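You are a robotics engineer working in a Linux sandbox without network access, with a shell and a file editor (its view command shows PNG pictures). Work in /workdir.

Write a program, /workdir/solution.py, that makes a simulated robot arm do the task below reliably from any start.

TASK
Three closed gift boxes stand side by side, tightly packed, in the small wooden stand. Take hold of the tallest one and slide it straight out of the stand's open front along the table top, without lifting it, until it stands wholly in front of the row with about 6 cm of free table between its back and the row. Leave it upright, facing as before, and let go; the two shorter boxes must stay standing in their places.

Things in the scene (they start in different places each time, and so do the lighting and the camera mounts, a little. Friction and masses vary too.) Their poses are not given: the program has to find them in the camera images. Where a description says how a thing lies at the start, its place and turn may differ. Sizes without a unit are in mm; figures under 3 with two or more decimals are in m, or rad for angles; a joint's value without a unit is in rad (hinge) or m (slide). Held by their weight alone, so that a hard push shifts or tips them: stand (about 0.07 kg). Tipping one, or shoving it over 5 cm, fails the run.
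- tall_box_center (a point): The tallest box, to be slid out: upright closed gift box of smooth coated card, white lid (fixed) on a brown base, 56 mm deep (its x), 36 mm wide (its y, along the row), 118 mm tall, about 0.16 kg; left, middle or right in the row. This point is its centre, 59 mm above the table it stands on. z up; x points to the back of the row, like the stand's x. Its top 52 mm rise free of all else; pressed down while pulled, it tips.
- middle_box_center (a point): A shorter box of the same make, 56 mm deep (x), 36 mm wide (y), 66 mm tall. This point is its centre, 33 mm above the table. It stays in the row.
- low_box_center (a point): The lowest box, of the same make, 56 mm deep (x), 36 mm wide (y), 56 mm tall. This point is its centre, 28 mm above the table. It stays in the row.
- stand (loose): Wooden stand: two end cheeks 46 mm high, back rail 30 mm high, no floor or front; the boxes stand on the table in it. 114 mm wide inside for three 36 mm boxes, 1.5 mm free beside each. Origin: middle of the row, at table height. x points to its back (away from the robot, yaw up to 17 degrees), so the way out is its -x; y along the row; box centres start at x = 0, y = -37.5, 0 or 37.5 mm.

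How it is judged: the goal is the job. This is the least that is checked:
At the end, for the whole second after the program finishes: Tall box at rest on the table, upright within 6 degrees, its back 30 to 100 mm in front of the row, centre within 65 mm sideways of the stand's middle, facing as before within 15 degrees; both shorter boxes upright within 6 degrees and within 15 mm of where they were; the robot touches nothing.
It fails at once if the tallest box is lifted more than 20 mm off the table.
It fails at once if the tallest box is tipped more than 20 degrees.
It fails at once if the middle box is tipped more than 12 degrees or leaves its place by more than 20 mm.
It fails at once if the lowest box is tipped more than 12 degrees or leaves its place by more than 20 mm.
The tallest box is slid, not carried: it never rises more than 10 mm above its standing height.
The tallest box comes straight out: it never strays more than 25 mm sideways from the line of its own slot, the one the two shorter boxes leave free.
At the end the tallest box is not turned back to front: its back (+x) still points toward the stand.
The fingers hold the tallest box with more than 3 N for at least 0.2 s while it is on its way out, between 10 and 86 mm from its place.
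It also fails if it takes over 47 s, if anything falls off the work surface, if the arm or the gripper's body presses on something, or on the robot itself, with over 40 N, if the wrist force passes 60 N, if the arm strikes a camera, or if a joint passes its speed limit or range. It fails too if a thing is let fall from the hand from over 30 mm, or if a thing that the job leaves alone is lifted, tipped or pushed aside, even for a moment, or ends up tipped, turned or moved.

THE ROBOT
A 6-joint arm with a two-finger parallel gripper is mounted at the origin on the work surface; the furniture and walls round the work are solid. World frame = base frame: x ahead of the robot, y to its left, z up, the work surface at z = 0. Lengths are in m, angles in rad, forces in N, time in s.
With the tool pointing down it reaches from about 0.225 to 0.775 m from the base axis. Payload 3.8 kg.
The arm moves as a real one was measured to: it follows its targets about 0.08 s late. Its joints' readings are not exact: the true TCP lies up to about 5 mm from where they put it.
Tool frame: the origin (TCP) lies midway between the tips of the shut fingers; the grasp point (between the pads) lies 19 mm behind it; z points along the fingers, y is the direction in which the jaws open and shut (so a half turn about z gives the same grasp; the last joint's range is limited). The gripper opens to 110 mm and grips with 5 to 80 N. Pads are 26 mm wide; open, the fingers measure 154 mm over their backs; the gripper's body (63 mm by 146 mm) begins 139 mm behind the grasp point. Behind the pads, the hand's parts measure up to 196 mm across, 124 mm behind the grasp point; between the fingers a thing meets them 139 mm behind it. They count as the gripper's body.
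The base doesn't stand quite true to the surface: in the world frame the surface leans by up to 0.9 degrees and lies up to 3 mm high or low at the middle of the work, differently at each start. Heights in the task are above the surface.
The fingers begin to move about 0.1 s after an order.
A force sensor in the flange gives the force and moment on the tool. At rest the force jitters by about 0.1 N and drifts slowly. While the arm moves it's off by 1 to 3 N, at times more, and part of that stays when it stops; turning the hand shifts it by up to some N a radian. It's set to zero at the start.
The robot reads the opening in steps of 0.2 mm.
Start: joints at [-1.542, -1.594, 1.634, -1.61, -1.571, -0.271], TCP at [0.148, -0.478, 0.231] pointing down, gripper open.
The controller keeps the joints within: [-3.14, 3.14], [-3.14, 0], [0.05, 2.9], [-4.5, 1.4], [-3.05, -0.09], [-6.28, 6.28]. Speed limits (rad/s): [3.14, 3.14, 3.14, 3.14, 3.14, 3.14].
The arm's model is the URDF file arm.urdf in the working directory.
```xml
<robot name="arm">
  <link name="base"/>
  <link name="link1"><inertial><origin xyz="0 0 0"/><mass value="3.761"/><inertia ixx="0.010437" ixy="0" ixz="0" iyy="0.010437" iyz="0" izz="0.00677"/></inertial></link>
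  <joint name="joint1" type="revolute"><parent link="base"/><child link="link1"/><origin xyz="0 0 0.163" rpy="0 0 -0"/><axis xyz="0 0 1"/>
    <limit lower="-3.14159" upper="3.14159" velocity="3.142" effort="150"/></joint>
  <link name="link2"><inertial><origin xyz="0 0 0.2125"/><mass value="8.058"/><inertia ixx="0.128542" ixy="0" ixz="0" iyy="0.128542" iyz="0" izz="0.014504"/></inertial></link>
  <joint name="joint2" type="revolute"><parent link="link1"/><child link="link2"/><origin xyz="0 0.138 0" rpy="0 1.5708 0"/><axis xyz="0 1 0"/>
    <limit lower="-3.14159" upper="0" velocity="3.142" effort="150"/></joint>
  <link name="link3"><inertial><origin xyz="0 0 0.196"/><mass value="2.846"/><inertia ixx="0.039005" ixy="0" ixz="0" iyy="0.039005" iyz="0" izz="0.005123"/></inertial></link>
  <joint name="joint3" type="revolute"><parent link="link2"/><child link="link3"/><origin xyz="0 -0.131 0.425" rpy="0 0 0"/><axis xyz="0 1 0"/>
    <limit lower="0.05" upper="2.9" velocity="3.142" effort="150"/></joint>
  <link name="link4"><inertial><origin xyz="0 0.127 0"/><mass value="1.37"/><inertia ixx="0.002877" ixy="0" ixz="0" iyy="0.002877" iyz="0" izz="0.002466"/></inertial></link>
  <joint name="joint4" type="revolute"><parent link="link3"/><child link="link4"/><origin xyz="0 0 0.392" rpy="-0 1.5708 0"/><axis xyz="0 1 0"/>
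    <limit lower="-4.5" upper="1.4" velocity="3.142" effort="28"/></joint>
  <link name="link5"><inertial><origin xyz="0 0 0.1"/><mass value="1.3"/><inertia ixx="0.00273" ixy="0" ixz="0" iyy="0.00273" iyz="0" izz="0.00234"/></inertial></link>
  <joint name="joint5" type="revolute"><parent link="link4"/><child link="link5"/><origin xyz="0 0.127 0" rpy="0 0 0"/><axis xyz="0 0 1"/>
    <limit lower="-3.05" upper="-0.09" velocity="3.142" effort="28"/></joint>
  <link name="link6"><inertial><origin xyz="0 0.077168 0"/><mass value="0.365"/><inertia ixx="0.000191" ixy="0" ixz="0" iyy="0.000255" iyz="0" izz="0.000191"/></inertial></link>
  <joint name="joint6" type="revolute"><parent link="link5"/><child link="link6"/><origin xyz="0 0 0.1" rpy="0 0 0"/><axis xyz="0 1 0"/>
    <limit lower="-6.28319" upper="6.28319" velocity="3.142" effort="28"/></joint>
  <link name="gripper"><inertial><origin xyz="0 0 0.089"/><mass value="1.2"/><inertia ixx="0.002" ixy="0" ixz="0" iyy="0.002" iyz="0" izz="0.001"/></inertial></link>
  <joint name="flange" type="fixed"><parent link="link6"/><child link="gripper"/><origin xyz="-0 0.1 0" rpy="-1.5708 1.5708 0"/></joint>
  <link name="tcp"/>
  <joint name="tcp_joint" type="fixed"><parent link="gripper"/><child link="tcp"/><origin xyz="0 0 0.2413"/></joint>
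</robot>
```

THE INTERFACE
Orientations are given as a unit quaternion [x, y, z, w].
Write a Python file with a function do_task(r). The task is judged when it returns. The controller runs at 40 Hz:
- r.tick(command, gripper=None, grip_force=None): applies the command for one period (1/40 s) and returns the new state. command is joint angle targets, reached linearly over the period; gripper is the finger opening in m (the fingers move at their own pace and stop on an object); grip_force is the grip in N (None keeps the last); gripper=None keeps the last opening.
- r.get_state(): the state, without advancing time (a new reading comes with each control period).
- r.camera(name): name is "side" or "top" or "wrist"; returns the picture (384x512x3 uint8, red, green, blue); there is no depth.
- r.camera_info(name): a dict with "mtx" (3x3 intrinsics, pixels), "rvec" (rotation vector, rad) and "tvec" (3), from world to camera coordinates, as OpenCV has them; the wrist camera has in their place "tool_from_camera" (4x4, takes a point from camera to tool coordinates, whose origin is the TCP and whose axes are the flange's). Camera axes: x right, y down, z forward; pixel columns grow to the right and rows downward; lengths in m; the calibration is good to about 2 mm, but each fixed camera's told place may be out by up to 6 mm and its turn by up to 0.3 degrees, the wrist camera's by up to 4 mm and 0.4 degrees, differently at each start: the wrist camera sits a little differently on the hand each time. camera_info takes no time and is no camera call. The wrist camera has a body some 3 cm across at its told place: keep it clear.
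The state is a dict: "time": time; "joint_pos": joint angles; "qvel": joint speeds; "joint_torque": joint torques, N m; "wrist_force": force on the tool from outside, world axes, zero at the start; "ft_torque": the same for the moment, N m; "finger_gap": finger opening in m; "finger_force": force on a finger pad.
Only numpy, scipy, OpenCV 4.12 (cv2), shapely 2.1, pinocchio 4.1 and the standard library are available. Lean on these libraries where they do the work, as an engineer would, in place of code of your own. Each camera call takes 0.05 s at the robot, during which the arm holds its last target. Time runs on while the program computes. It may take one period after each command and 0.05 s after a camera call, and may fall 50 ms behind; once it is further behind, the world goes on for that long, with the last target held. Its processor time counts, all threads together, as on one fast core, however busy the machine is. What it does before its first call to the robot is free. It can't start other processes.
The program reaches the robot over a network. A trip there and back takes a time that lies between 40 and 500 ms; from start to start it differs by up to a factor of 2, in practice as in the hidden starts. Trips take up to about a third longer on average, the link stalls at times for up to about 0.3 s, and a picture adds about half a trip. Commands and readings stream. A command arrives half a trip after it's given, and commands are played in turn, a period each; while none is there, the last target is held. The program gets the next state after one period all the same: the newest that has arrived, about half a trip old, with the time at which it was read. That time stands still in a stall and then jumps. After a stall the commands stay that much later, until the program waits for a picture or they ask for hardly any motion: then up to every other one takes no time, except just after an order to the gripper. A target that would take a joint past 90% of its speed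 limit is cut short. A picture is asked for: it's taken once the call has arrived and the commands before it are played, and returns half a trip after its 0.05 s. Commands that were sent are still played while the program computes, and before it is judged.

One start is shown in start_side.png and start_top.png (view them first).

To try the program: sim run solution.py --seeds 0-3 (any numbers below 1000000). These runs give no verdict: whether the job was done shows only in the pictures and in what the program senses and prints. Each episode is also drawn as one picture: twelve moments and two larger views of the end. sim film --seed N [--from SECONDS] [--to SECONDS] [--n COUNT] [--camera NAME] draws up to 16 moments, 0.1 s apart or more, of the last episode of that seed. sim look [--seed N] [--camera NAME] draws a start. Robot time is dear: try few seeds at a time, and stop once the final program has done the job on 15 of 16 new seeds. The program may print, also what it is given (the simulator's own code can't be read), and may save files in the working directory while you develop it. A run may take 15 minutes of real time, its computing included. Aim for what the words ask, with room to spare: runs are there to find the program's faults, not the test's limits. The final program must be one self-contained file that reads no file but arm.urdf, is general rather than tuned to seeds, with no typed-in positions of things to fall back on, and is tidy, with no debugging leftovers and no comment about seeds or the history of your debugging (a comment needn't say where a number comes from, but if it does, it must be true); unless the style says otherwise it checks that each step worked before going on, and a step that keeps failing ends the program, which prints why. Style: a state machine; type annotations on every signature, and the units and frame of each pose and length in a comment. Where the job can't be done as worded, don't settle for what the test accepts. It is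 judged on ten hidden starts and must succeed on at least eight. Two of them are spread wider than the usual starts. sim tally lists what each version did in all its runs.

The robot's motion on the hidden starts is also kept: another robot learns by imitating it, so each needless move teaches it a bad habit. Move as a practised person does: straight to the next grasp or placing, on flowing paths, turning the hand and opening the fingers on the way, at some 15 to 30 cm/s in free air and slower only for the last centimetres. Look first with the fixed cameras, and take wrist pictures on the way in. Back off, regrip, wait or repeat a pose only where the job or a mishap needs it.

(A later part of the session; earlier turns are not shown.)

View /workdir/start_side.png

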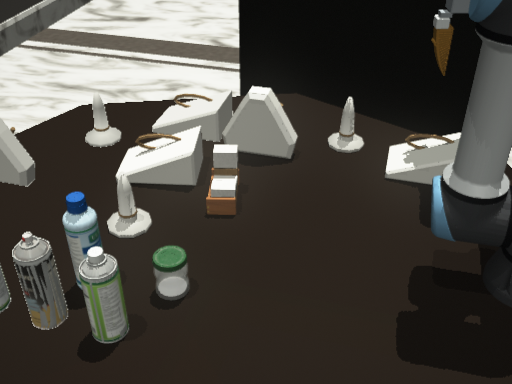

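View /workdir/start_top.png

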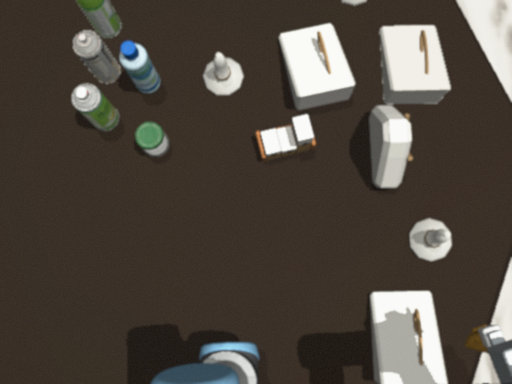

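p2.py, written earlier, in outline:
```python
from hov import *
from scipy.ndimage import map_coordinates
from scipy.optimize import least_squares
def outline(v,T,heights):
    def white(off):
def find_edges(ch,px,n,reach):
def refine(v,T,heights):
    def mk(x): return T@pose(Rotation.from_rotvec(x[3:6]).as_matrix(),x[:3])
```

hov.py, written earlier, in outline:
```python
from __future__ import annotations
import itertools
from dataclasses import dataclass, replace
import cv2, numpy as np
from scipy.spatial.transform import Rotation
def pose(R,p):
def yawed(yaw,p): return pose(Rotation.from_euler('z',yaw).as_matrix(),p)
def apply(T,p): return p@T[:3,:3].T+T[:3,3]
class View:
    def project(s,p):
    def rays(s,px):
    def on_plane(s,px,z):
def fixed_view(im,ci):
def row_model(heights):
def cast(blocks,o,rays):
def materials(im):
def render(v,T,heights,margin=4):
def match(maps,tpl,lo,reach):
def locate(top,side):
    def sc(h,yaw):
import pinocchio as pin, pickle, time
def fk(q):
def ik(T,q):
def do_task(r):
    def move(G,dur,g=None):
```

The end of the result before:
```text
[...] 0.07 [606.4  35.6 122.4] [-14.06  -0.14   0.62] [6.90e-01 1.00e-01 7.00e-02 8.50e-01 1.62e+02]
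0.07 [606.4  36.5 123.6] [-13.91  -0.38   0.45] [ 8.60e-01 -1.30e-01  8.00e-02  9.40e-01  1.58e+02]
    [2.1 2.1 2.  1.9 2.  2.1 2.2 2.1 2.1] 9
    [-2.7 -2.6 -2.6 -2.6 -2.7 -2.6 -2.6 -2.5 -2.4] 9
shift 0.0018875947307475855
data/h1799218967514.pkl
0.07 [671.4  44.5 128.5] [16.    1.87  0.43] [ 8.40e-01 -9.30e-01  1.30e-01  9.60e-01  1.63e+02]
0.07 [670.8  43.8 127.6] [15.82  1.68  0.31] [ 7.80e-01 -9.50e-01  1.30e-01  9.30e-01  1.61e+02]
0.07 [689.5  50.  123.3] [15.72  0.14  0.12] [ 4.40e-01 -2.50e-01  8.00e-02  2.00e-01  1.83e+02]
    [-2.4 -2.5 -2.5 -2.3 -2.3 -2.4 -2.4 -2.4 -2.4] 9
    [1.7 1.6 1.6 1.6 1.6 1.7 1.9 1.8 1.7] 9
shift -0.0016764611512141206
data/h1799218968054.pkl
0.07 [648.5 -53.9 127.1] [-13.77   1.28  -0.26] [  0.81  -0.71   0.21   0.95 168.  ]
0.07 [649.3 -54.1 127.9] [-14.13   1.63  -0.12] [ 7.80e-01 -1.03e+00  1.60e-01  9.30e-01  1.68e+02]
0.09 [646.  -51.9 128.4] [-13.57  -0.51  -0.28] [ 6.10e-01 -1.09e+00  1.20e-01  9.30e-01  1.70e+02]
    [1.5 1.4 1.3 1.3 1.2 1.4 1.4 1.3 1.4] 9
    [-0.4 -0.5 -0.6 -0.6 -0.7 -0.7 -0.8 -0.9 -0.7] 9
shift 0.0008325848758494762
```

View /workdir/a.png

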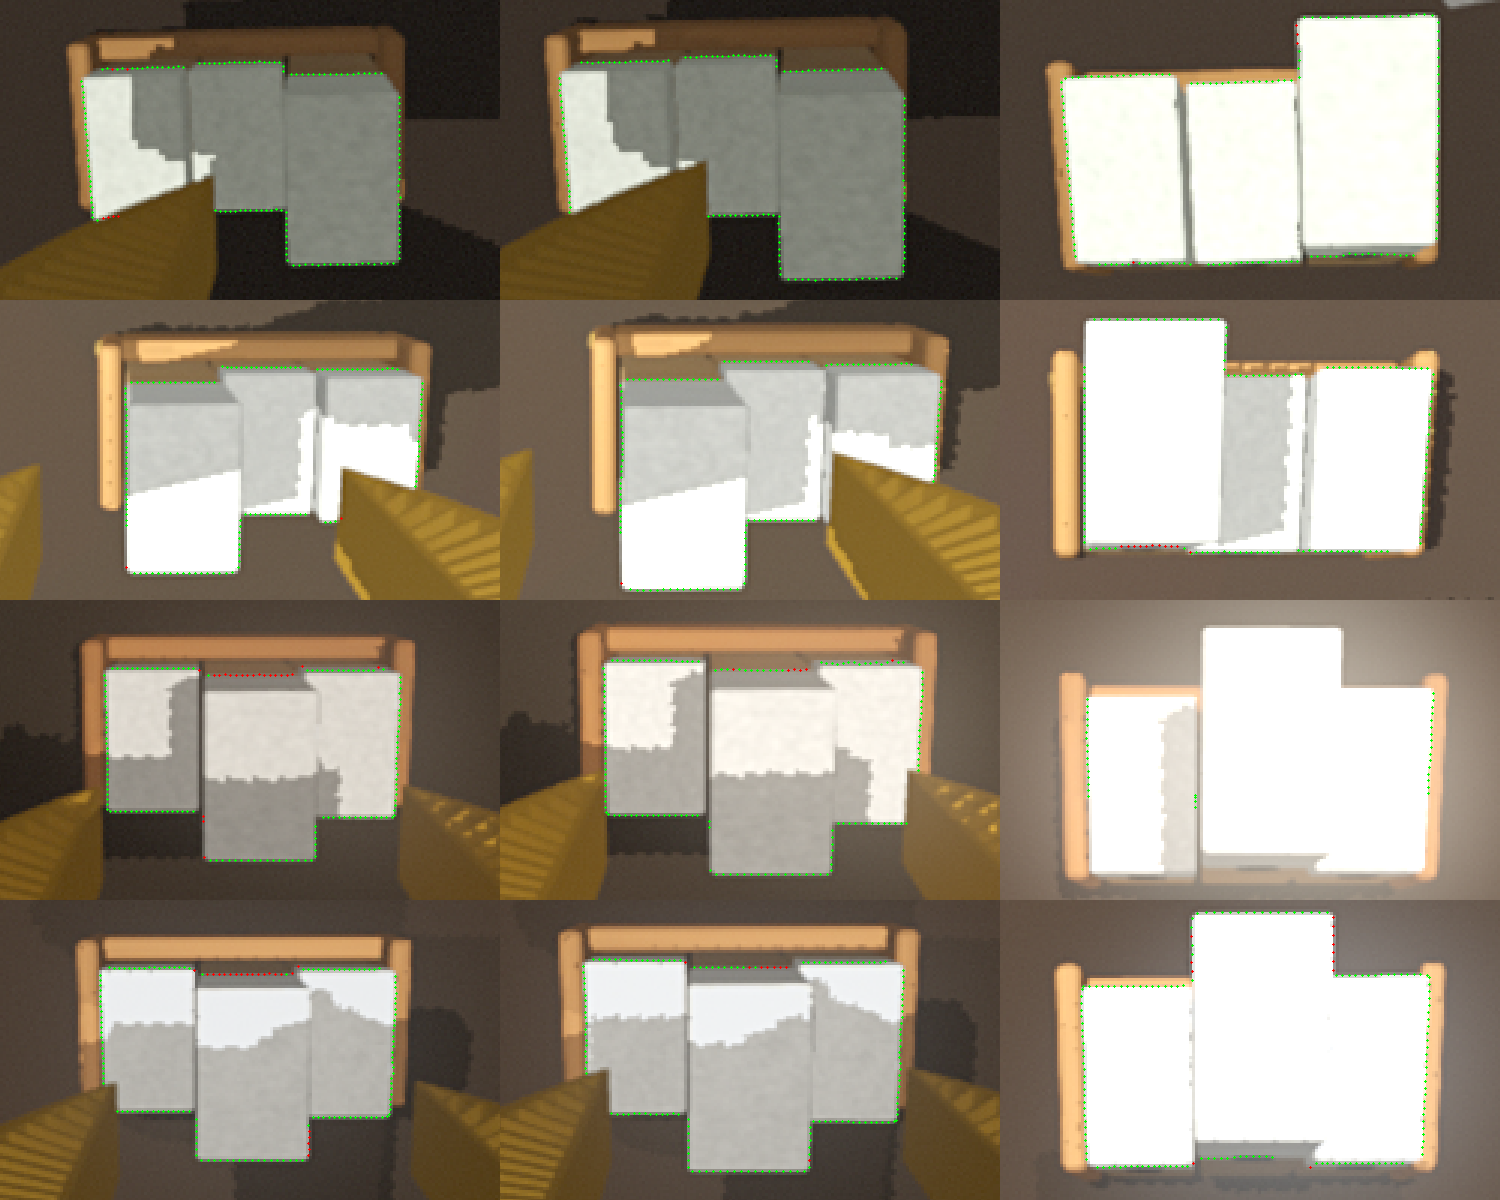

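```bash
cd /workdir; cat > p3.py <<'E'
from p2 import *
import glob,hov,p2
# joint fit of shape over all views of an episode
for f in sorted(glob.glob('data/h*.pkl')):
    d=pickle.load(open(f,'rb'));T,h=d['row'];obs=[];T0=None
    for im,ci,s,q in d['w']:
        v=View(im,ci['mtx'],fk(s['joint_pos'])@ci['tool_from_camera'])
        T2,sc,bl,med,inl,n,tg,res=refine(v,T,h)
        if inl<.5: continue
        if T0 is None:T0=T2
        P,n=outline(v,T2,h);px=v.project(apply(T2,P));e,ok=find_edges(v.image[...,2].astype('f4'),px,n,2)
        obs.append((v,P[ok],n[ok],(px+e[:,None]*n)[ok]))
    def fun(x):
        Tm=T0@pose(Rotation.from_rotvec(x[3:6]).as_matrix(),x[:3]);out=[]
        for v,P,n,tg in obs:
            i=np.round(P[:,1]/SLOT_PITCH).astype(int)+1;H=np.array(h)[i];Q=P.copy()
            Q[:,2]=H-(H-P[:,2])/LID_SHARE*(LID_SHARE+x[7+i])
            Q[:,1]+=np.array([x[10],0,x[11]])[i];Q[:,0]+=np.array([x[12],0,x[13]])[i]
            out.append(((v.project(apply(Tm,Q))-tg)*n).sum(1)+x[6])
        return np.r_[np.concatenate(out),x[7:10]*2,x[10:]*50]
    s=least_squares(fun,np.zeros(14),loss='soft_l1',f_scale=.2,x_scale='jac');x=s.x
    Tm=T0@pose(Rotation.from_rotvec(x[3:6]).as_matrix(),x[:3])
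    print(h,(Tm[:3,3]*1e3).round(1),Rotation.from_matrix(Tm[:3,:3]).as_euler('ZYX',degrees=True).round(2),'bloat',x[6].round(2),'share',(x[7:10]+LID_SHARE).round(2),'dy,dx',(x[10:]*1e3).round(2),np.median(abs(s.fun)))
rows=[]
for f in sorted(glob.glob('data/g*.pkl')):
    d=pickle.load(open(f,'rb'));top,side=fixed_view(*d['top']),fixed_view(*d['side']);_,R=locate(top,side);_,_,_,h,yaw,p=R[0]
    T=yawed(yaw,p);tpl,lo=render(side,T,h);s,sh=match(materials(side.image),tpl,lo,10);lo=lo+sh
    c=side.image[lo[1]:lo[1]+tpl.shape[0],lo[0]:lo[0]+tpl.shape[1],::-1]
    I=cv2.resize(c,None,fx=8,fy=8,interpolation=cv2.INTER_CUBIC);t=cv2.resize(tpl,None,fx=8,fy=8)
    for k,col in((0,(0,0,255)),(1,(0,255,0))):cv2.drawContours(I,cv2.findContours((t[...,k]>.5).astype('u1'),cv2.RETR_LIST,1)[0],-1,col)
    rows.append(cv2.copyMakeBorder(I,0,700-I.shape[0],0,600-I.shape[1],0))
cv2.imwrite('a.png',np.vstack([np.hstack(rows[:2]),np.hstack(rows[2:])]))
E
python p3.py
```

View /workdir/a.png

```text
(0.118, 0.056, 0.066) [680.4 -84.1   4.7] [ 3.33 -1.12 -0.34] bloat 0.1 share [0.36 0.31 0.25] dy,dx [-0.81  0.41  0.07  0.29] 0.1984767120185394
(0.066, 0.056, 0.118) [599.4   1.7   4.1] [-13.7   -1.3    0.45] bloat 0.14 share [0.33 0.34 0.35] dy,dx [-1.31 -1.25  0.13  1.26] 0.10867493853804677
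(0.066, 0.118, 0.056) [673.2  44.8  18.8] [16.16  0.35 -0.63] bloat -0.86 share [-0.    0.2   0.01] dy,dx [ 2.11 -1.31 -1.43 -1.89] 0.09830296836980124
(0.066, 0.118, 0.056) [646.9 -54.4   3.6] [-13.48   0.08  -0.39] bloat 0.15 share [0.08 0.33 0.07] dy,dx [ 0.24  0.15 -0.53 -0.23] 0.16919436391769158
Traceback (most recent call last):
  File "/workdir/p3.py", line 31, in <module>
    rows.append(cv2.copyMakeBorder(I,0,700-I.shape[0],0,600-I.shape[1],0))
                ~~~~~~~~~~~~~~~~~~^^^^^^^^^^^^^^^^^^^^^^^^^^^^^^^^^^^^^^^
cv2.error: OpenCV(4.12.0) /io/opencv/modules/core/src/copy.cpp:1160: error: (-215:Assertion failed) top >= 0 && bottom >= 0 && left >= 0 && right >= 0 && _src.dims() <= 2 in function 'copyMakeBorder'
```

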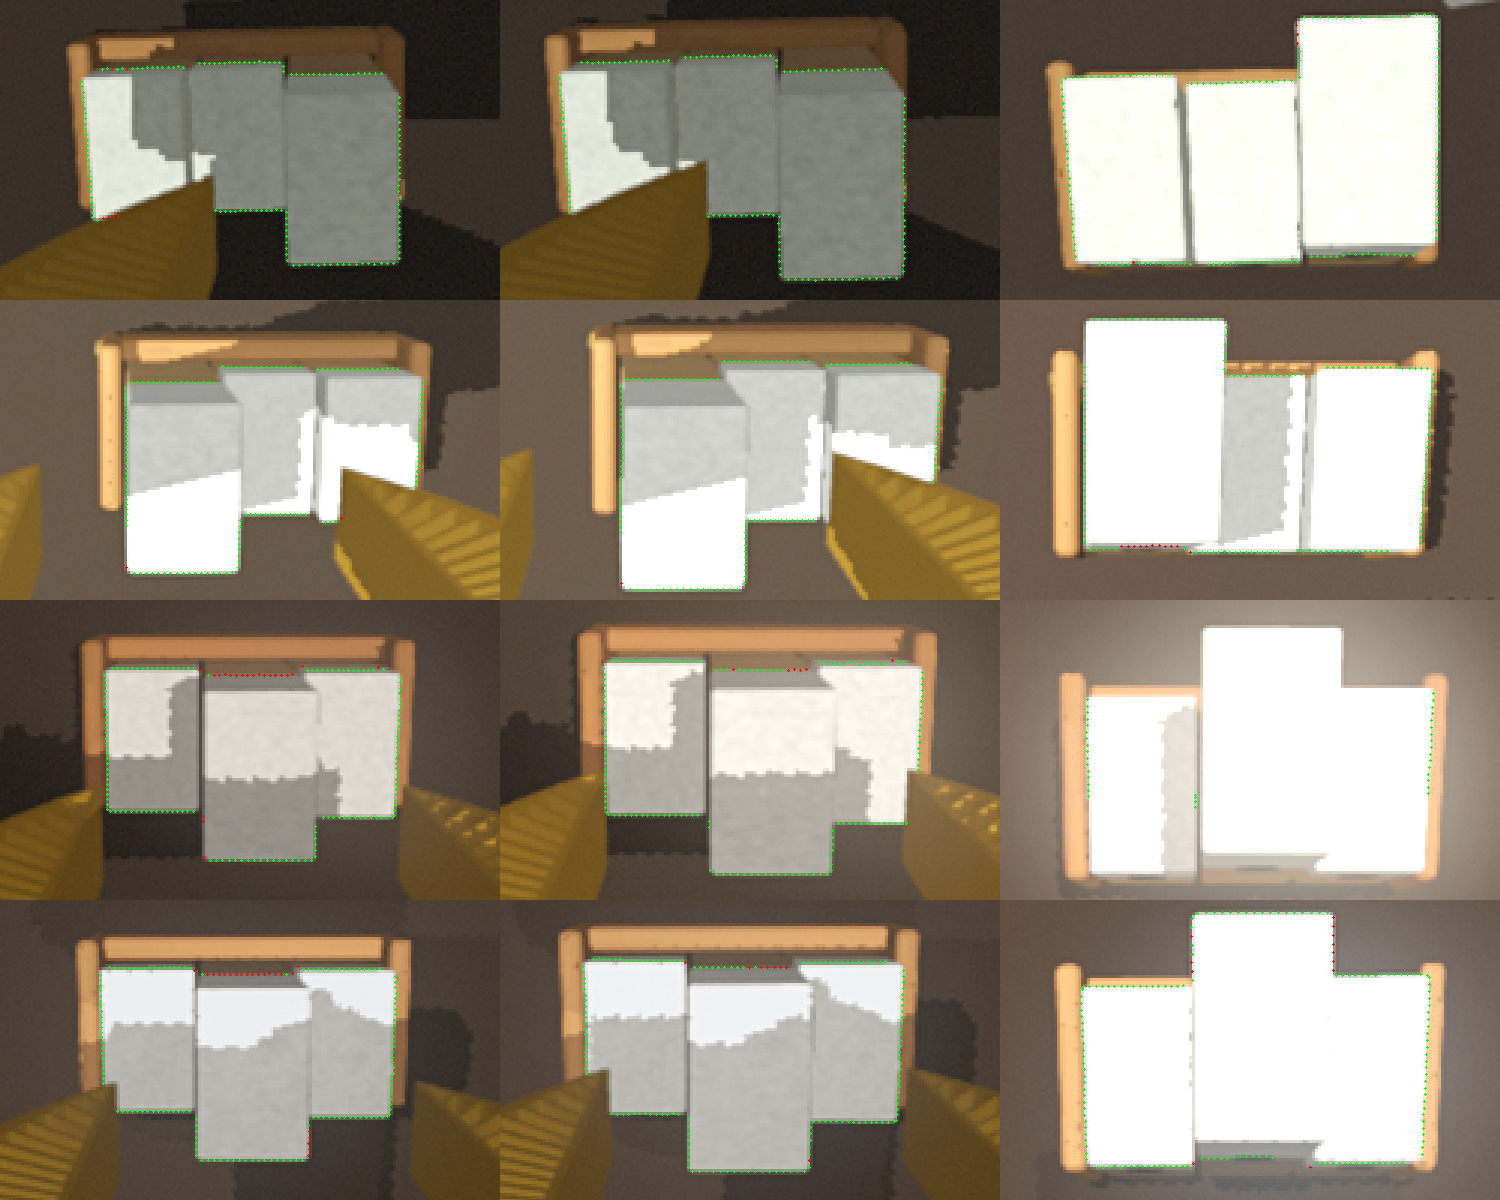

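```bash
cd /workdir; cat > solution.py <<'E'
"""Slide the tallest of three gift boxes straight out of its stand.

Units are m, rad, N and s; image positions are in pixels (column, row).
A pose named a_from_b is a 4x4 matrix that takes points from frame b to frame a.

Frames:
  world   the robot's base: x ahead, y left, z up.
  row     the stand: origin mid-row on the table, x to its back, y along the row, z up.
  tool    origin at the TCP, z along the fingers, y along the jaws' travel.
  camera  x right, y down, z forward.
"""
from __future__ import annotations

import itertools
from collections import Counter
from dataclasses import dataclass
from enum import Enum, auto
from typing import Any, Callable, Iterator

import cv2
import numpy as np
import pinocchio as pin
from scipy.ndimage import map_coordinates
from scipy.optimize import least_squares
from scipy.spatial.transform import Rotation

Array = np.ndarray
Reading = dict[str, Any]     # one state of the robot
Heights = tuple[float, ...]  # m, the boxes' heights in the order of rising row y

# The things (m, row frame).
BOX_DEPTH, BOX_WIDTH, SLOT_PITCH = 0.056, 0.036, 0.0375
TALL, MIDDLE, LOW = 0.118, 0.066, 0.056
LID_SHARE = 0.35  # of a box's height
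STAND_BLOCKS = np.array([  # lowest and highest corner of the two cheeks and the rail
    [[-0.028, 0.057, 0.0], [0.037, 0.064, 0.046]],
    [[-0.028, -0.064, 0.0], [0.037, -0.057, 0.046]],
    [[0.030, -0.057, 0.0], [0.037, 0.057, 0.030]]])

# The job (m, row frame; heights are the TCP's above the table).
FREE_TABLE = 0.060            # wanted between the tall box's back and the row
FREE_TABLE_TOLERANCE = 0.015
NEIGHBOUR_TOLERANCE = 0.008   # how far a shorter box may seem to have moved
LOOK_X = -0.045               # TCP x that puts the wrist camera right over the lids
CLEAR_HEIGHT = TALL + 0.032
GRASP_HEIGHT = MIDDLE + 0.012
ROW_FROM_TOOL_AXES = np.diag([-1.0, 1.0, -1.0])  # fingers down, jaws along the row

# The hand and its motion.
PERIOD = 1 / 40          # s
OPENING = 0.064          # m
GRIP_FORCE = 25.0        # N
FREE_SPEED = 0.28        # m/s
NEAR_SPEED = 0.12        # m/s
SLIDE_SPEED = 0.05       # m/s
BLOCKED_FORCE = 15.0     # N of change at the wrist that means the hand has met something
ANSWER_TIME = 3.0        # s allowed for a reading to show that an order was carried out
MAX_TRIES = 3


class StepFailed(Exception):
    """A step's check did not pass; the message says why."""


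# ---------------------------------------------------------------- geometry

def make_pose(rotation: Array, position: Array | list[float]) -> Array:
    """4x4 pose from a 3x3 rotation and a position (m)."""
    return pin.SE3(rotation, np.asarray(position, float)).homogeneous


def upright_pose(yaw: float, position: Array) -> Array:
    """4x4 pose turned by yaw (rad) about z, at a position (m)."""
    return make_pose(Rotation.from_euler("z", yaw).as_matrix(), position)


def transform(a_from_b: Array, points: Array) -> Array:
    """Points (m) taken from frame b to frame a."""
    return points @ a_from_b[:3, :3].T + a_from_b[:3, 3]


@dataclass
class View:
    """A picture and the camera that took it."""
    image: Array              # RGB
    mtx: Array                # intrinsics, pixels
    world_from_camera: Array  # pose, m

    def project(self, points: Array) -> Array:
        """Pixels of world points (m)."""
        scaled = transform(np.linalg.inv(self.world_from_camera), points) @ self.mtx.T
        return scaled[..., :2] / scaled[..., 2:]

    def rays(self, pixels: Array) -> Array:
        """World directions of the lines of sight through pixels."""
        to_world = self.world_from_camera[:3, :3] @ np.linalg.inv(self.mtx)
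        return pixels @ to_world[:, :2].T + to_world[:, 2]

    def level_offset(self, point: Array, shift: Array) -> Array:
        """Level world offset (m) that moves a world point's image by shift (pixels)."""
        eye, ray = self.world_from_camera[:3, 3], self.rays(self.project(point) + shift)
        return eye + ray * (point[2] - eye[2]) / ray[2] - point


@dataclass
class Row:
    """The stand and its boxes, as a model that can be compared with pictures."""
    world_from_row: Array  # pose, m
    heights: Heights
    tall_x: float = 0.0    # m, row x of the tall box's centre

    @property
    def tall_slot(self) -> int:
        return self.heights.index(max(self.heights))

    def lid_centre(self, slot: int) -> Array:
        """Middle of a box's top (m, row frame)."""
        x = self.tall_x if slot == self.tall_slot else 0.0
        return np.array([x, (slot - 1) * SLOT_PITCH, self.heights[slot]])

    def blocks(self) -> Array:
        """Lowest and highest corner (m, row frame) of each block; the first three are lids."""
        lids, bases = [], []
        for slot in range(3):
            x, y, top = self.lid_centre(slot)
            low, high = [x - BOX_DEPTH / 2, y - BOX_WIDTH / 2], [x + BOX_DEPTH / 2, y + BOX_WIDTH / 2]
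            seam = top * (1 - LID_SHARE)
            lids.append([[*low, seam], [*high, top]])
            bases.append([[*low, 0.0], [*high, seam]])
        return np.concatenate([lids, bases, STAND_BLOCKS])

    def shifted_to_match(self, view: View, shift: Array) -> Row:
        """The row moved along the table so that its image moves by shift (pixels)."""
        pose = self.world_from_row.copy()
        pose[:3, 3] += view.level_offset(transform(pose, np.array([0.0, 0.0, MIDDLE])), shift)
        return Row(pose, self.heights, self.tall_x)

    def seen_at(self, view: View, pixels: Array) -> tuple[Array, Array]:
        """For each of N pixels: whether it shows a white lid, and whether a brown part."""
        eye = transform(np.linalg.inv(self.world_from_row), view.world_from_camera[:3, 3])
        rays = (view.rays(pixels) @ self.world_from_row[:3, :3]).T.astype(np.float32, order="C")
        rays[rays == 0] = 1e-9
        planes = (self.blocks() - eye).astype(np.float32)[..., None] / rays
        enter, leave = planes.min(axis=1).max(axis=1), planes.max(axis=1).min(axis=1)
        enter[enter > leave] = np.inf
        lid, brown = enter[:3].min(axis=0), enter[3:].min(axis=0)
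        return lid < brown, np.isfinite(brown) & (brown <= lid)


# ---------------------------------------------------------------- fixed cameras

def colour_maps(image: Array) -> Array:
    """Two channels in 0..1: how white and how wood-brown each pixel is."""
    red, green, blue = cv2.split(image.astype(np.float32))
    saturation = cv2.cvtColor(image, cv2.COLOR_RGB2HSV)[..., 1].astype(np.float32) / 255
    white = np.clip((blue - 60) / 40, 0, 1) * np.clip((0.4 - saturation) / 0.15, 0, 1)
    brown = np.clip((red - blue - 25) / 20, 0, 1) * np.clip((saturation - 0.3) / 0.12, 0, 1)
    return cv2.merge([white, brown * (red > green)])


def render(view: View, row: Row) -> tuple[Array, Array]:
    """The colour maps that the row would give, and the pixel of their top left corner."""
    corners = np.array([c for block in row.blocks() for c in itertools.product(*block.T)])
    pixels = view.project(transform(row.world_from_row, corners))
    low, high = pixels.min(axis=0).astype(int) - 4, pixels.max(axis=0).astype(int) + 6
    grid = np.dstack(np.meshgrid(np.arange(low[0], high[0]), np.arange(low[1], high[1])))
    maps = np.stack(row.seen_at(view, grid.reshape(-1, 2)), axis=1).reshape(grid.shape)
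    return cv2.GaussianBlur(maps.astype(np.float32), (0, 0), 0.8), low


def best_shift(maps: Array, template: Array, corner: Array, reach: int,
               method: int) -> tuple[float, Array]:
    """Best score of a template within reach (pixels) of its corner, and the shift (pixels)."""
    size = (template.shape[1] + 2 * reach, template.shape[0] + 2 * reach)
    window = cv2.warpAffine(maps, np.c_[np.eye(2), reach - corner], size)
    _, score, _, place = cv2.minMaxLoc(cv2.matchTemplate(window, template, method))
    return score, np.array(place) - reach


def locate_row(top: View, side: View) -> Row:
    """Find the row and the order of its boxes, to about a centimetre."""
    top_maps, side_maps = colour_maps(top.image), colour_maps(side.image)

    def match_top(row: Row, reach: int = 6) -> tuple[float, Row]:
        score, shift = best_shift(top_maps, *render(top, row), reach, cv2.TM_CCOEFF_NORMED)
        return score, row.shifted_to_match(top, shift)

    def match_both(row: Row) -> tuple[float, Row]:
        score, row = match_top(row)
        return score + best_shift(side_maps, *render(side, row), 12, cv2.TM_CCOEFF_NORMED)[0], row

    def best(matches: Iterator[tuple[float, Row]]) -> tuple[float, Row]:
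        return max(matches, key=lambda match: match[0])

    def turned(row: Row, angle: float) -> Row:
        return Row(row.world_from_row @ upright_pose(angle, np.zeros(3)), row.heights)

    eye, axis = top.world_from_camera[:3, 3], top.world_from_camera[:3, 2]
    level_row = Row(upright_pose(0.0, eye - axis * eye[2] / axis[2]), (MIDDLE,) * 3)
    _, row = best(match_top(turned(level_row, yaw), 170) for yaw in np.radians([-24, -12, 0, 12, 24]))
    _, row = best(match_top(turned(row, yaw)) for yaw in np.radians([-8, -4, 0, 4, 8]))
    _, row = best(match_both(Row(row.world_from_row, heights))
                  for heights in itertools.permutations((TALL, MIDDLE, LOW)))
    score, row = best(match_top(turned(row, yaw)) for yaw in np.radians(np.arange(-6, 7, 1.5)))
    if score < 0.65:
        raise StepFailed(f"nothing in the top picture looks like the row (best match {score:.2f})")
    return row


# ---------------------------------------------------------------- wrist camera

def lid_outline(view: View, row: Row, slots: list[int]) -> tuple[Array, Array]:
    """Points (m, row frame) on the lids' top edges where white should meet a darker ground,
    and the edges' outward unit normals in the picture."""
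    corners = np.array([[1, 1, 0], [-1, 1, 0], [-1, -1, 0], [1, -1, 0]]) * [BOX_DEPTH, BOX_WIDTH, 0] / 2
    rim, along = [], []
    for start, end in zip(corners, np.roll(corners, -1, axis=0)):
        length = np.linalg.norm(end - start)
        for distance in np.arange(0.002, length - 0.001, 0.0015):
            along.append((end - start) / length)
            rim.append(start + distance * along[-1])
    points = np.concatenate([row.lid_centre(slot) + rim for slot in slots])
    pixels = view.project(transform(row.world_from_row, points))
    ahead = view.project(transform(row.world_from_row, points + 1e-3 * np.tile(along, (len(slots), 1))))
    normals = (ahead - pixels)[:, ::-1] * [-1, 1]
    normals /= np.linalg.norm(normals, axis=1, keepdims=True)
    inside, border, outside = (row.seen_at(view, pixels + step * normals)[0] for step in (-2.5, 0.5, 2.5))
    keep = inside & ~border & ~outside
    return points[keep], normals[keep]


def match_outline(view: View, row: Row, slots: list[int], reach: int) -> tuple[float, Array]:
    """Score (0..1) and shift (pixels) at which the lids' outline lies best on the picture's edges."""
    blue = cv2.GaussianBlur(view.image[..., 2].astype(np.float32), (0, 0), 1.2)
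    fall = -cv2.merge(list(np.gradient(blue)[::-1]))
    fall /= np.linalg.norm(fall, axis=2, keepdims=True) + 3
    points, normals = lid_outline(view, row, slots)
    pixels = np.rint(view.project(transform(row.world_from_row, points))).astype(int)
    corner = pixels.min(axis=0)
    columns, rows = (pixels - corner).T
    template = np.zeros((rows.max() + 1, columns.max() + 1, 2), np.float32)
    template[rows, columns] = normals / len(normals)
    return best_shift(fall, template, corner, reach, cv2.TM_CCORR)


def find_edges(channel: Array, pixels: Array, normals: Array, reach: int) -> tuple[Array, Array]:
    """Distance (pixels) along each normal to the sharpest fall in a channel, and which are clear."""
    steps = np.arange(-reach - 2, reach + 2.01, 0.25)
    samples = pixels[:, None] + steps[:, None] * normals[:, None]
    profile = map_coordinates(channel, [samples[..., 1], samples[..., 0]], order=1, mode="nearest")
    fall, steps = np.clip(profile[:, :-8] - profile[:, 8:], 0, None), steps[4:-4]
    contrast = fall / (np.abs(profile[:, :-8]) + 20)
    weights = fall ** 2 * (np.abs(steps - steps[contrast.argmax(axis=1), None]) <= 1.5)
    return weights @ steps / (weights.sum(axis=1) + 1e-9), contrast.max(axis=1) > 0.1


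def centre_on_fingers(image: Array, mtx: Array, tool_from_camera: Array, gap: float) -> Array:
    """The camera's pose (m, tool frame), moved along tool y to agree with the two fingertips,
    which stand gap (m) apart and evenly about the TCP."""
    view = View(image, mtx, tool_from_camera)
    yellow = image[..., 1].astype(np.float32) - image[..., 2]
    shifts = []
    for side in (1.0, -1.0):
        tip_edge = np.array([[x, side * gap / 2, 0.0] for x in np.linspace(-0.005, 0.005, 11)])
        pixels = view.project(tip_edge)
        inward = view.project(tip_edge - [0.0, side * 1e-3, 0.0]) - pixels  # pixels per mm
        scale = np.linalg.norm(inward, axis=1, keepdims=True)
        distances, clear = find_edges(yellow, pixels, inward / scale, 9)
        if clear.sum() < 6:
            raise StepFailed("a fingertip is not visible in the wrist picture")
        shifts.append(side * np.median(distances[clear]) / scale.mean() * 1e-3)
    if abs(shifts[0] - shifts[1]) > 0.004:
        raise StepFailed("the fingertips in the wrist picture do not agree with the opening")
    return make_pose(np.eye(3), [0.0, np.mean(shifts), 0.0]) @ tool_from_camera


def fit_row(view: View, guess: Row) -> tuple[float, Row]:
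    """Fit the row's full pose to the lids' edges; also gives the share of the outline that fits."""
    slots = [0, 1, 2]
    guess = guess.shifted_to_match(view, match_outline(view, guess, slots, 25)[1])
    blue = view.image[..., 2].astype(np.float32)
    # Unknowns: shift (m) and turn (rad) in the row frame, and the spread of white (pixels).
    expected = np.array([0.02, 0.02, 0.004, 0.006, 0.006, 0.1, 0.3])
    edge_noise = 0.5  # pixels

    def pose_for(x: Array) -> Array:
        return guess.world_from_row @ make_pose(pin.exp3(x[3:6]), x[:3])

    def misfit(x: Array, points: Array, normals: Array, edges: Array) -> Array:
        across = ((view.project(transform(pose_for(x), points)) - edges) * normals).sum(axis=1)
        return np.r_[across + x[6], edge_noise * x / expected]

    x = np.zeros(7)
    for reach in (4, 2, 1):
        points, normals = lid_outline(view, Row(pose_for(x), guess.heights, guess.tall_x), slots)
        pixels = view.project(transform(pose_for(x), points))
        distances, clear = find_edges(blue, pixels, normals, reach)
        edges = pixels + distances[:, None] * normals
        fit = least_squares(misfit, x, args=(points[clear], normals[clear], edges[clear]),
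                            loss="soft_l1", f_scale=edge_noise, x_scale=expected, max_nfev=6)
        x = fit.x
    share = np.sum(np.abs(fit.fun[:-7]) < edge_noise) / len(points)
    return float(share), Row(pose_for(x), guess.heights, guess.tall_x)


def refine_row(view: View, guess: Row) -> Row:
    """The row to about a millimetre; the two shorter boxes are tried both ways round."""
    swapped = tuple({MIDDLE: LOW, LOW: MIDDLE, TALL: TALL}[height] for height in guess.heights)
    share, row = max((fit_row(view, Row(guess.world_from_row, heights, guess.tall_x))
                      for heights in (guess.heights, swapped)), key=lambda fit: fit[0])
    if share < 0.65:
        raise StepFailed(f"only {share:.0%} of the lids' outline fits the wrist picture")
    return row


def measure_offset(view: View, row: Row, slots: list[int]) -> Array:
    """How far (m, row frame) the lids in these slots are from where the model has them."""
    score, shift = match_outline(view, row, slots, 30)
    if score < 0.45:
        raise StepFailed(f"the boxes in slots {slots} are not seen upright near their places")
    lid = transform(row.world_from_row, row.lid_centre(slots[0]))
    return view.level_offset(lid, shift) @ row.world_from_row[:3, :3]


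# ---------------------------------------------------------------- the arm

def progress(distance: float, speed: float, ramp: float) -> Array:
    """Share of a distance (m) covered after each period, at no more than speed (m/s),
    with a smooth start and stop of ramp (s) each."""
    duration = max(distance / speed, ramp) + ramp
    times = (np.arange(np.ceil(duration / PERIOD)) + 0.5) * PERIOD
    rate = 1 - np.cos(np.pi * np.clip(np.minimum(times, duration - times) / ramp, 0, 1))
    return np.cumsum(rate) / rate.sum()


class Arm:
    """Streams tool poses to the robot. Readings lag behind the orders by a trip over the link."""

    def __init__(self, robot: Any) -> None:
        self.model = pin.buildModelFromUrdf("arm.urdf")
        self.data = self.model.createData()
        self.tcp = self.model.getFrameId("tcp")
        self.robot = robot
        self.reading: Reading = robot.get_state()
        self.target = np.array(self.reading["joint_pos"])  # rad, the last joint target sent

    def tool_pose(self, joints: Array) -> Array:
        """world_from_tool (m) at joint angles (rad)."""
        pin.framesForwardKinematics(self.model, self.data, joints)
        return self.data.oMf[self.tcp].homogeneous

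    @property
    def pose(self) -> Array:
        """The last world_from_tool (m) sent."""
        return self.tool_pose(self.target)

    @property
    def force(self) -> Array:
        """The newest force on the tool (N, world axes)."""
        return np.asarray(self.reading["wrist_force"])

    def step_to(self, world_from_tool: Array, opening: float | None = None) -> None:
        """Send one period's pose (m), close to the last one, and a finger opening (m)."""
        joints = self.target
        for _ in range(10):
            error = pin.log6(np.linalg.inv(self.tool_pose(joints)) @ world_from_tool).vector
            if np.linalg.norm(error) < 1e-6:
                break
            jacobian = pin.computeFrameJacobian(self.model, self.data, joints, self.tcp)
            joints = joints + np.linalg.solve(jacobian, error)
        else:
            raise StepFailed("the pose is out of the arm's reach")
        if np.any(joints < self.model.lowerPositionLimit) or np.any(joints > self.model.upperPositionLimit):
            raise StepFailed("the pose is outside a joint's range")
        self.target = joints
        self.reading = self.robot.tick(joints, opening, None if opening is None else GRIP_FORCE)

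    def move_to(self, world_from_tool: Array, speed: float, ramp: float,
                opening: float | None = None, guarded: bool = False) -> None:
        """Move straight to a pose (m) at speed (m/s), turning the hand and setting the
        opening (m) on the way. A guarded move stops if the hand meets something."""
        start, free_force = self.pose, self.force
        travel = world_from_tool[:3, 3] - start[:3, 3]
        turn = pin.log3(world_from_tool[:3, :3] @ start[:3, :3].T)
        for share in progress(float(np.linalg.norm(travel)), speed, ramp):
            self.step_to(make_pose(pin.exp3(share * turn) @ start[:3, :3], start[:3, 3] + share * travel), opening)
            opening = None
            if guarded and np.linalg.norm(self.force - free_force) > BLOCKED_FORCE:
                raise StepFailed("the hand met something on its way")

    def wait_until(self, done: Callable[[Reading], bool], failure: str) -> None:
        """Hold still until a reading passes the test."""
        for _ in range(int(ANSWER_TIME / PERIOD)):
            if done(self.reading):
                return
            self.step_to(self.pose)
        raise StepFailed(failure)

    def has_arrived(self, reading: Reading) -> bool:
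        """Whether the reading puts the TCP within 1 mm of its target."""
        position = self.tool_pose(np.asarray(reading["joint_pos"]))[:3, 3]
        return bool(np.linalg.norm(position - self.pose[:3, 3]) < 0.001)

    def fixed_view(self, name: str) -> View:
        info = self.robot.camera_info(name)
        camera_from_world = make_pose(pin.exp3(np.asarray(info["rvec"], float)), info["tvec"])
        return View(self.robot.camera(name), np.asarray(info["mtx"]), np.linalg.inv(camera_from_world))

    def wrist_picture(self) -> Array:
        """A wrist picture, taken where the moves sent so far end."""
        image = self.robot.camera("wrist")
        self.reading = self.robot.get_state()
        self.wait_until(self.has_arrived, "the arm did not reach its target")
        return image


# ---------------------------------------------------------------- the job

class State(Enum):
    LOCATE = auto()
    APPROACH = auto()
    AIM = auto()
    GRASP = auto()
    SLIDE = auto()
    RELEASE = auto()
    CHECK = auto()
    BACK_OFF = auto()
    DONE = auto()


class Job:
    """The state machine: each step returns the next state, or raises StepFailed."""

    row: Row                 # known after LOCATE
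    tool_from_camera: Array  # pose (m), known after AIM

    def __init__(self, robot: Any) -> None:
        self.arm = Arm(robot)
        self.wrist_info = robot.camera_info("wrist")

    def run(self) -> None:
        # For each state: its step, and the state to go on from if the step fails.
        steps: dict[State, tuple[Callable[[], State], State]] = {
            State.LOCATE: (self.locate, State.LOCATE),
            State.APPROACH: (self.approach, State.APPROACH),
            State.AIM: (self.aim, State.AIM),
            State.GRASP: (self.grasp, State.BACK_OFF),
            State.SLIDE: (self.slide, State.RELEASE),
            State.RELEASE: (self.release, State.RELEASE),
            State.CHECK: (self.check, State.CHECK),
            State.BACK_OFF: (self.back_off, State.BACK_OFF)}
        state, tries = State.LOCATE, Counter()
        while state is not State.DONE:
            step, on_failure = steps[state]
            try:
                state = step()
            except StepFailed as why:
                tries[state] += 1
                print(f"{state.name} failed: {why}")
                if tries[state] >= MAX_TRIES:
                    print(f"Giving up: {state.name} failed {MAX_TRIES} times.")
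                    return
                state = on_failure

    def hand_pose(self, x: float, height: float) -> Array:
        """world_from_tool (m) on the tall box's line, at row x (m) and a height (m)."""
        y = self.row.lid_centre(self.row.tall_slot)[1]
        return self.row.world_from_row @ make_pose(ROW_FROM_TOOL_AXES, [x, y, height])

    def wrist_view(self, image: Array) -> View:
        return View(image, self.wrist_info["mtx"], self.arm.pose @ self.tool_from_camera)

    def locate(self) -> State:
        self.row = locate_row(self.arm.fixed_view("top"), self.arm.fixed_view("side"))
        return State.APPROACH

    def approach(self) -> State:
        self.arm.move_to(self.hand_pose(self.row.tall_x + LOOK_X, CLEAR_HEIGHT), FREE_SPEED, 0.5, OPENING)
        return State.AIM

    def aim(self) -> State:
        image = self.arm.wrist_picture()
        self.tool_from_camera = centre_on_fingers(
            image, self.wrist_info["mtx"], self.wrist_info["tool_from_camera"], self.arm.reading["finger_gap"])
        self.row = refine_row(self.wrist_view(image), self.row)
        return State.GRASP

    def grasp(self) -> State:
        self.arm.move_to(self.hand_pose(self.row.tall_x, GRASP_HEIGHT), NEAR_SPEED, 0.4, guarded=True)
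        self.arm.step_to(self.arm.pose, 0.0)
        self.arm.wait_until(lambda reading: reading["finger_force"] > 0.8 * GRIP_FORCE, "the fingers found no hold")
        if abs(self.arm.reading["finger_gap"] - BOX_WIDTH) > 0.004:
            raise StepFailed(f"the fingers stopped {self.arm.reading['finger_gap'] * 1e3:.0f} mm apart")
        return State.SLIDE

    def slide(self) -> State:
        goal = -(BOX_DEPTH + FREE_TABLE)
        self.arm.move_to(self.hand_pose(goal, GRASP_HEIGHT), SLIDE_SPEED, 0.4, guarded=True)
        self.row.tall_x = goal
        return State.RELEASE

    def release(self) -> State:
        self.arm.step_to(self.arm.pose, OPENING)
        self.arm.wait_until(lambda reading: reading["finger_gap"] > BOX_WIDTH + 0.008, "the fingers did not open")
        self.arm.move_to(self.hand_pose(self.row.tall_x, CLEAR_HEIGHT), FREE_SPEED, 0.35)
        return State.CHECK

    def check(self) -> State:
        view, tall = self.wrist_view(self.arm.wrist_picture()), self.row.tall_slot
        moved = measure_offset(view, self.row, [slot for slot in range(3) if slot != tall])
        offset = measure_offset(view, self.row, [tall])
        print(moved, offset)
        return State.DONE

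    def back_off(self) -> State:
        return State.DONE


def do_task(r: Any) -> None:
    cv2.setNumThreads(1)
    Job(r).run()
E
cat > mkdev.sh <<'E'
#!/bin/bash
# dev.py = solution.py + recorder (+ optional patch file)
cat solution.py > dev.py
cat >> dev.py <<'X'

import pickle, time as _t
class _Rec:
    def __init__(s,r): s.r=r; s.log=[]; s.pics=[]; s.marks=[]
    def tick(s,q,g=None,f=None):
        st=s.r.tick(q,g,f); s.log.append((np.array(q),g,st)); return st
    def get_state(s): return s.r.get_state()
    def camera_info(s,n): return s.r.camera_info(n)
    def camera(s,n):
        im=s.r.camera(n); s.pics.append((n,im,s.r.camera_info(n),s.r.get_state(),len(s.log))); return im
def do_task(r):
    cv2.setNumThreads(1)
    rec=_Rec(r); job=Job(rec); rows=[]
    for nm in [s.name.lower() for s in State if hasattr(job,s.name.lower())]:
        def wrap(f,nm=nm):
            def g():
                rec.marks.append((nm,len(rec.log),r.get_state()['time'])); out=f()
                rows.append((nm,job.row.world_from_row.copy(),job.row.heights,job.row.tall_x)); return out
            return g
        setattr(job,nm,wrap(getattr(job,nm)))
    try: job.run()
    finally:
        name=f"data/{TAG}_{job.row.world_from_row[0,3]*1e3:.0f}_{job.row.world_from_row[1,3]*1e3:.0f}.pkl"
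        print(name,[(m[0],round(m[2],2)) for m in rec.marks])
        pickle.dump(dict(log=rec.log,pics=rec.pics,marks=rec.marks,rows=rows),open(name,'wb'))
X
echo "TAG='$1'" >> dev.py
[ -n "$2" ] && cat $2 >> dev.py
true
E
chmod +x mkdev.sh
cat > t1.py <<'E'
from solution import *
import solution as S,pickle,glob,time
cv2.setNumThreads(1)
from hov import fk
def fv(im,ci): return View(im,ci['mtx'],np.linalg.inv(make_pose(pin.exp3(ci['rvec']),ci['tvec'])))
for f in sorted(glob.glob('data/h*.pkl')):
    d=pickle.load(open(f,'rb'));t=time.time();row=locate_row(fv(*d['top']),fv(*d['side']));print(f,time.time()-t,row.heights)
    for im,ci,s,q in d['w']:
        t=time.time()
        tc=centre_on_fingers(im,ci['mtx'],ci['tool_from_camera'],s['finger_gap'])
        v=View(im,ci['mtx'],fk(q)@tc);sh,r2=fit_row(v,row);t=time.time()-t
        print(round(t,2),round(sh,2),round(match_outline(v,r2,[0,1,2],5)[0],2),round((tc-ci['tool_from_camera'])[1,3]*1e3,1),(transform(r2.world_from_row,r2.lid_centre(r2.tall_slot))*1e3).round(1),Rotation.from_matrix(r2.world_from_row[:3,:3]).as_euler('ZYX',degrees=True).round(2))
E
python t1.py
```

```text
data/h1799218966709.pkl 0.1496281623840332 (0.118, 0.056, 0.066)
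0.02 0.85 0.78 1.1 [ 682.  -120.2  127.5] [ 2.97 -0.35 -0.25]
0.02 0.81 0.72 0.8 [ 681.3 -121.3  125.6] [ 3.29 -0.51 -0.14]
0.02 1.0 0.94 1.1 [ 680.2 -120.6  123.2] [ 3.2  -0.83  0.5 ]
data/h1799218967317.pkl 0.1292710304260254 (0.066, 0.056, 0.118)
0.02 0.84 0.77 2.3 [607.5  39.  122.3] [-13.59  -0.21   0.44]
0.02 0.72 0.73 2.2 [606.9  38.2 120.9] [-1.312e+01 -1.000e-02  1.300e-01]
0.02 1.0 0.92 1.9 [607.3  38.2 120.4] [-13.9    0.02   0.07]
data/h1799218967514.pkl 0.13887882232666016 (0.066, 0.118, 0.056)
0.02 1.0 0.9 -1.7 [670.1  42.4 120.9] [16.29  0.78 -0.  ]
0.02 0.91 0.88 -1.7 [669.1  41.  119.6] [15.65  0.47  0.38]
0.02 1.0 0.9 -1.7 [668.9  42.3 122.1] [15.99  0.46  0.12]
data/h1799218968054.pkl 0.12825512886047363 (0.066, 0.118, 0.056)
0.02 0.95 0.86 0.8 [646.8 -53.1 120.2] [-13.57   0.22  -0.25]
0.02 0.92 0.83 0.8 [647.6 -53.4 121.5] [-13.97   0.46  -0.05]
0.02 0.99 0.91 0.8 [647.7 -52.  121.5] [-13.65   0.37  -0.14]
```

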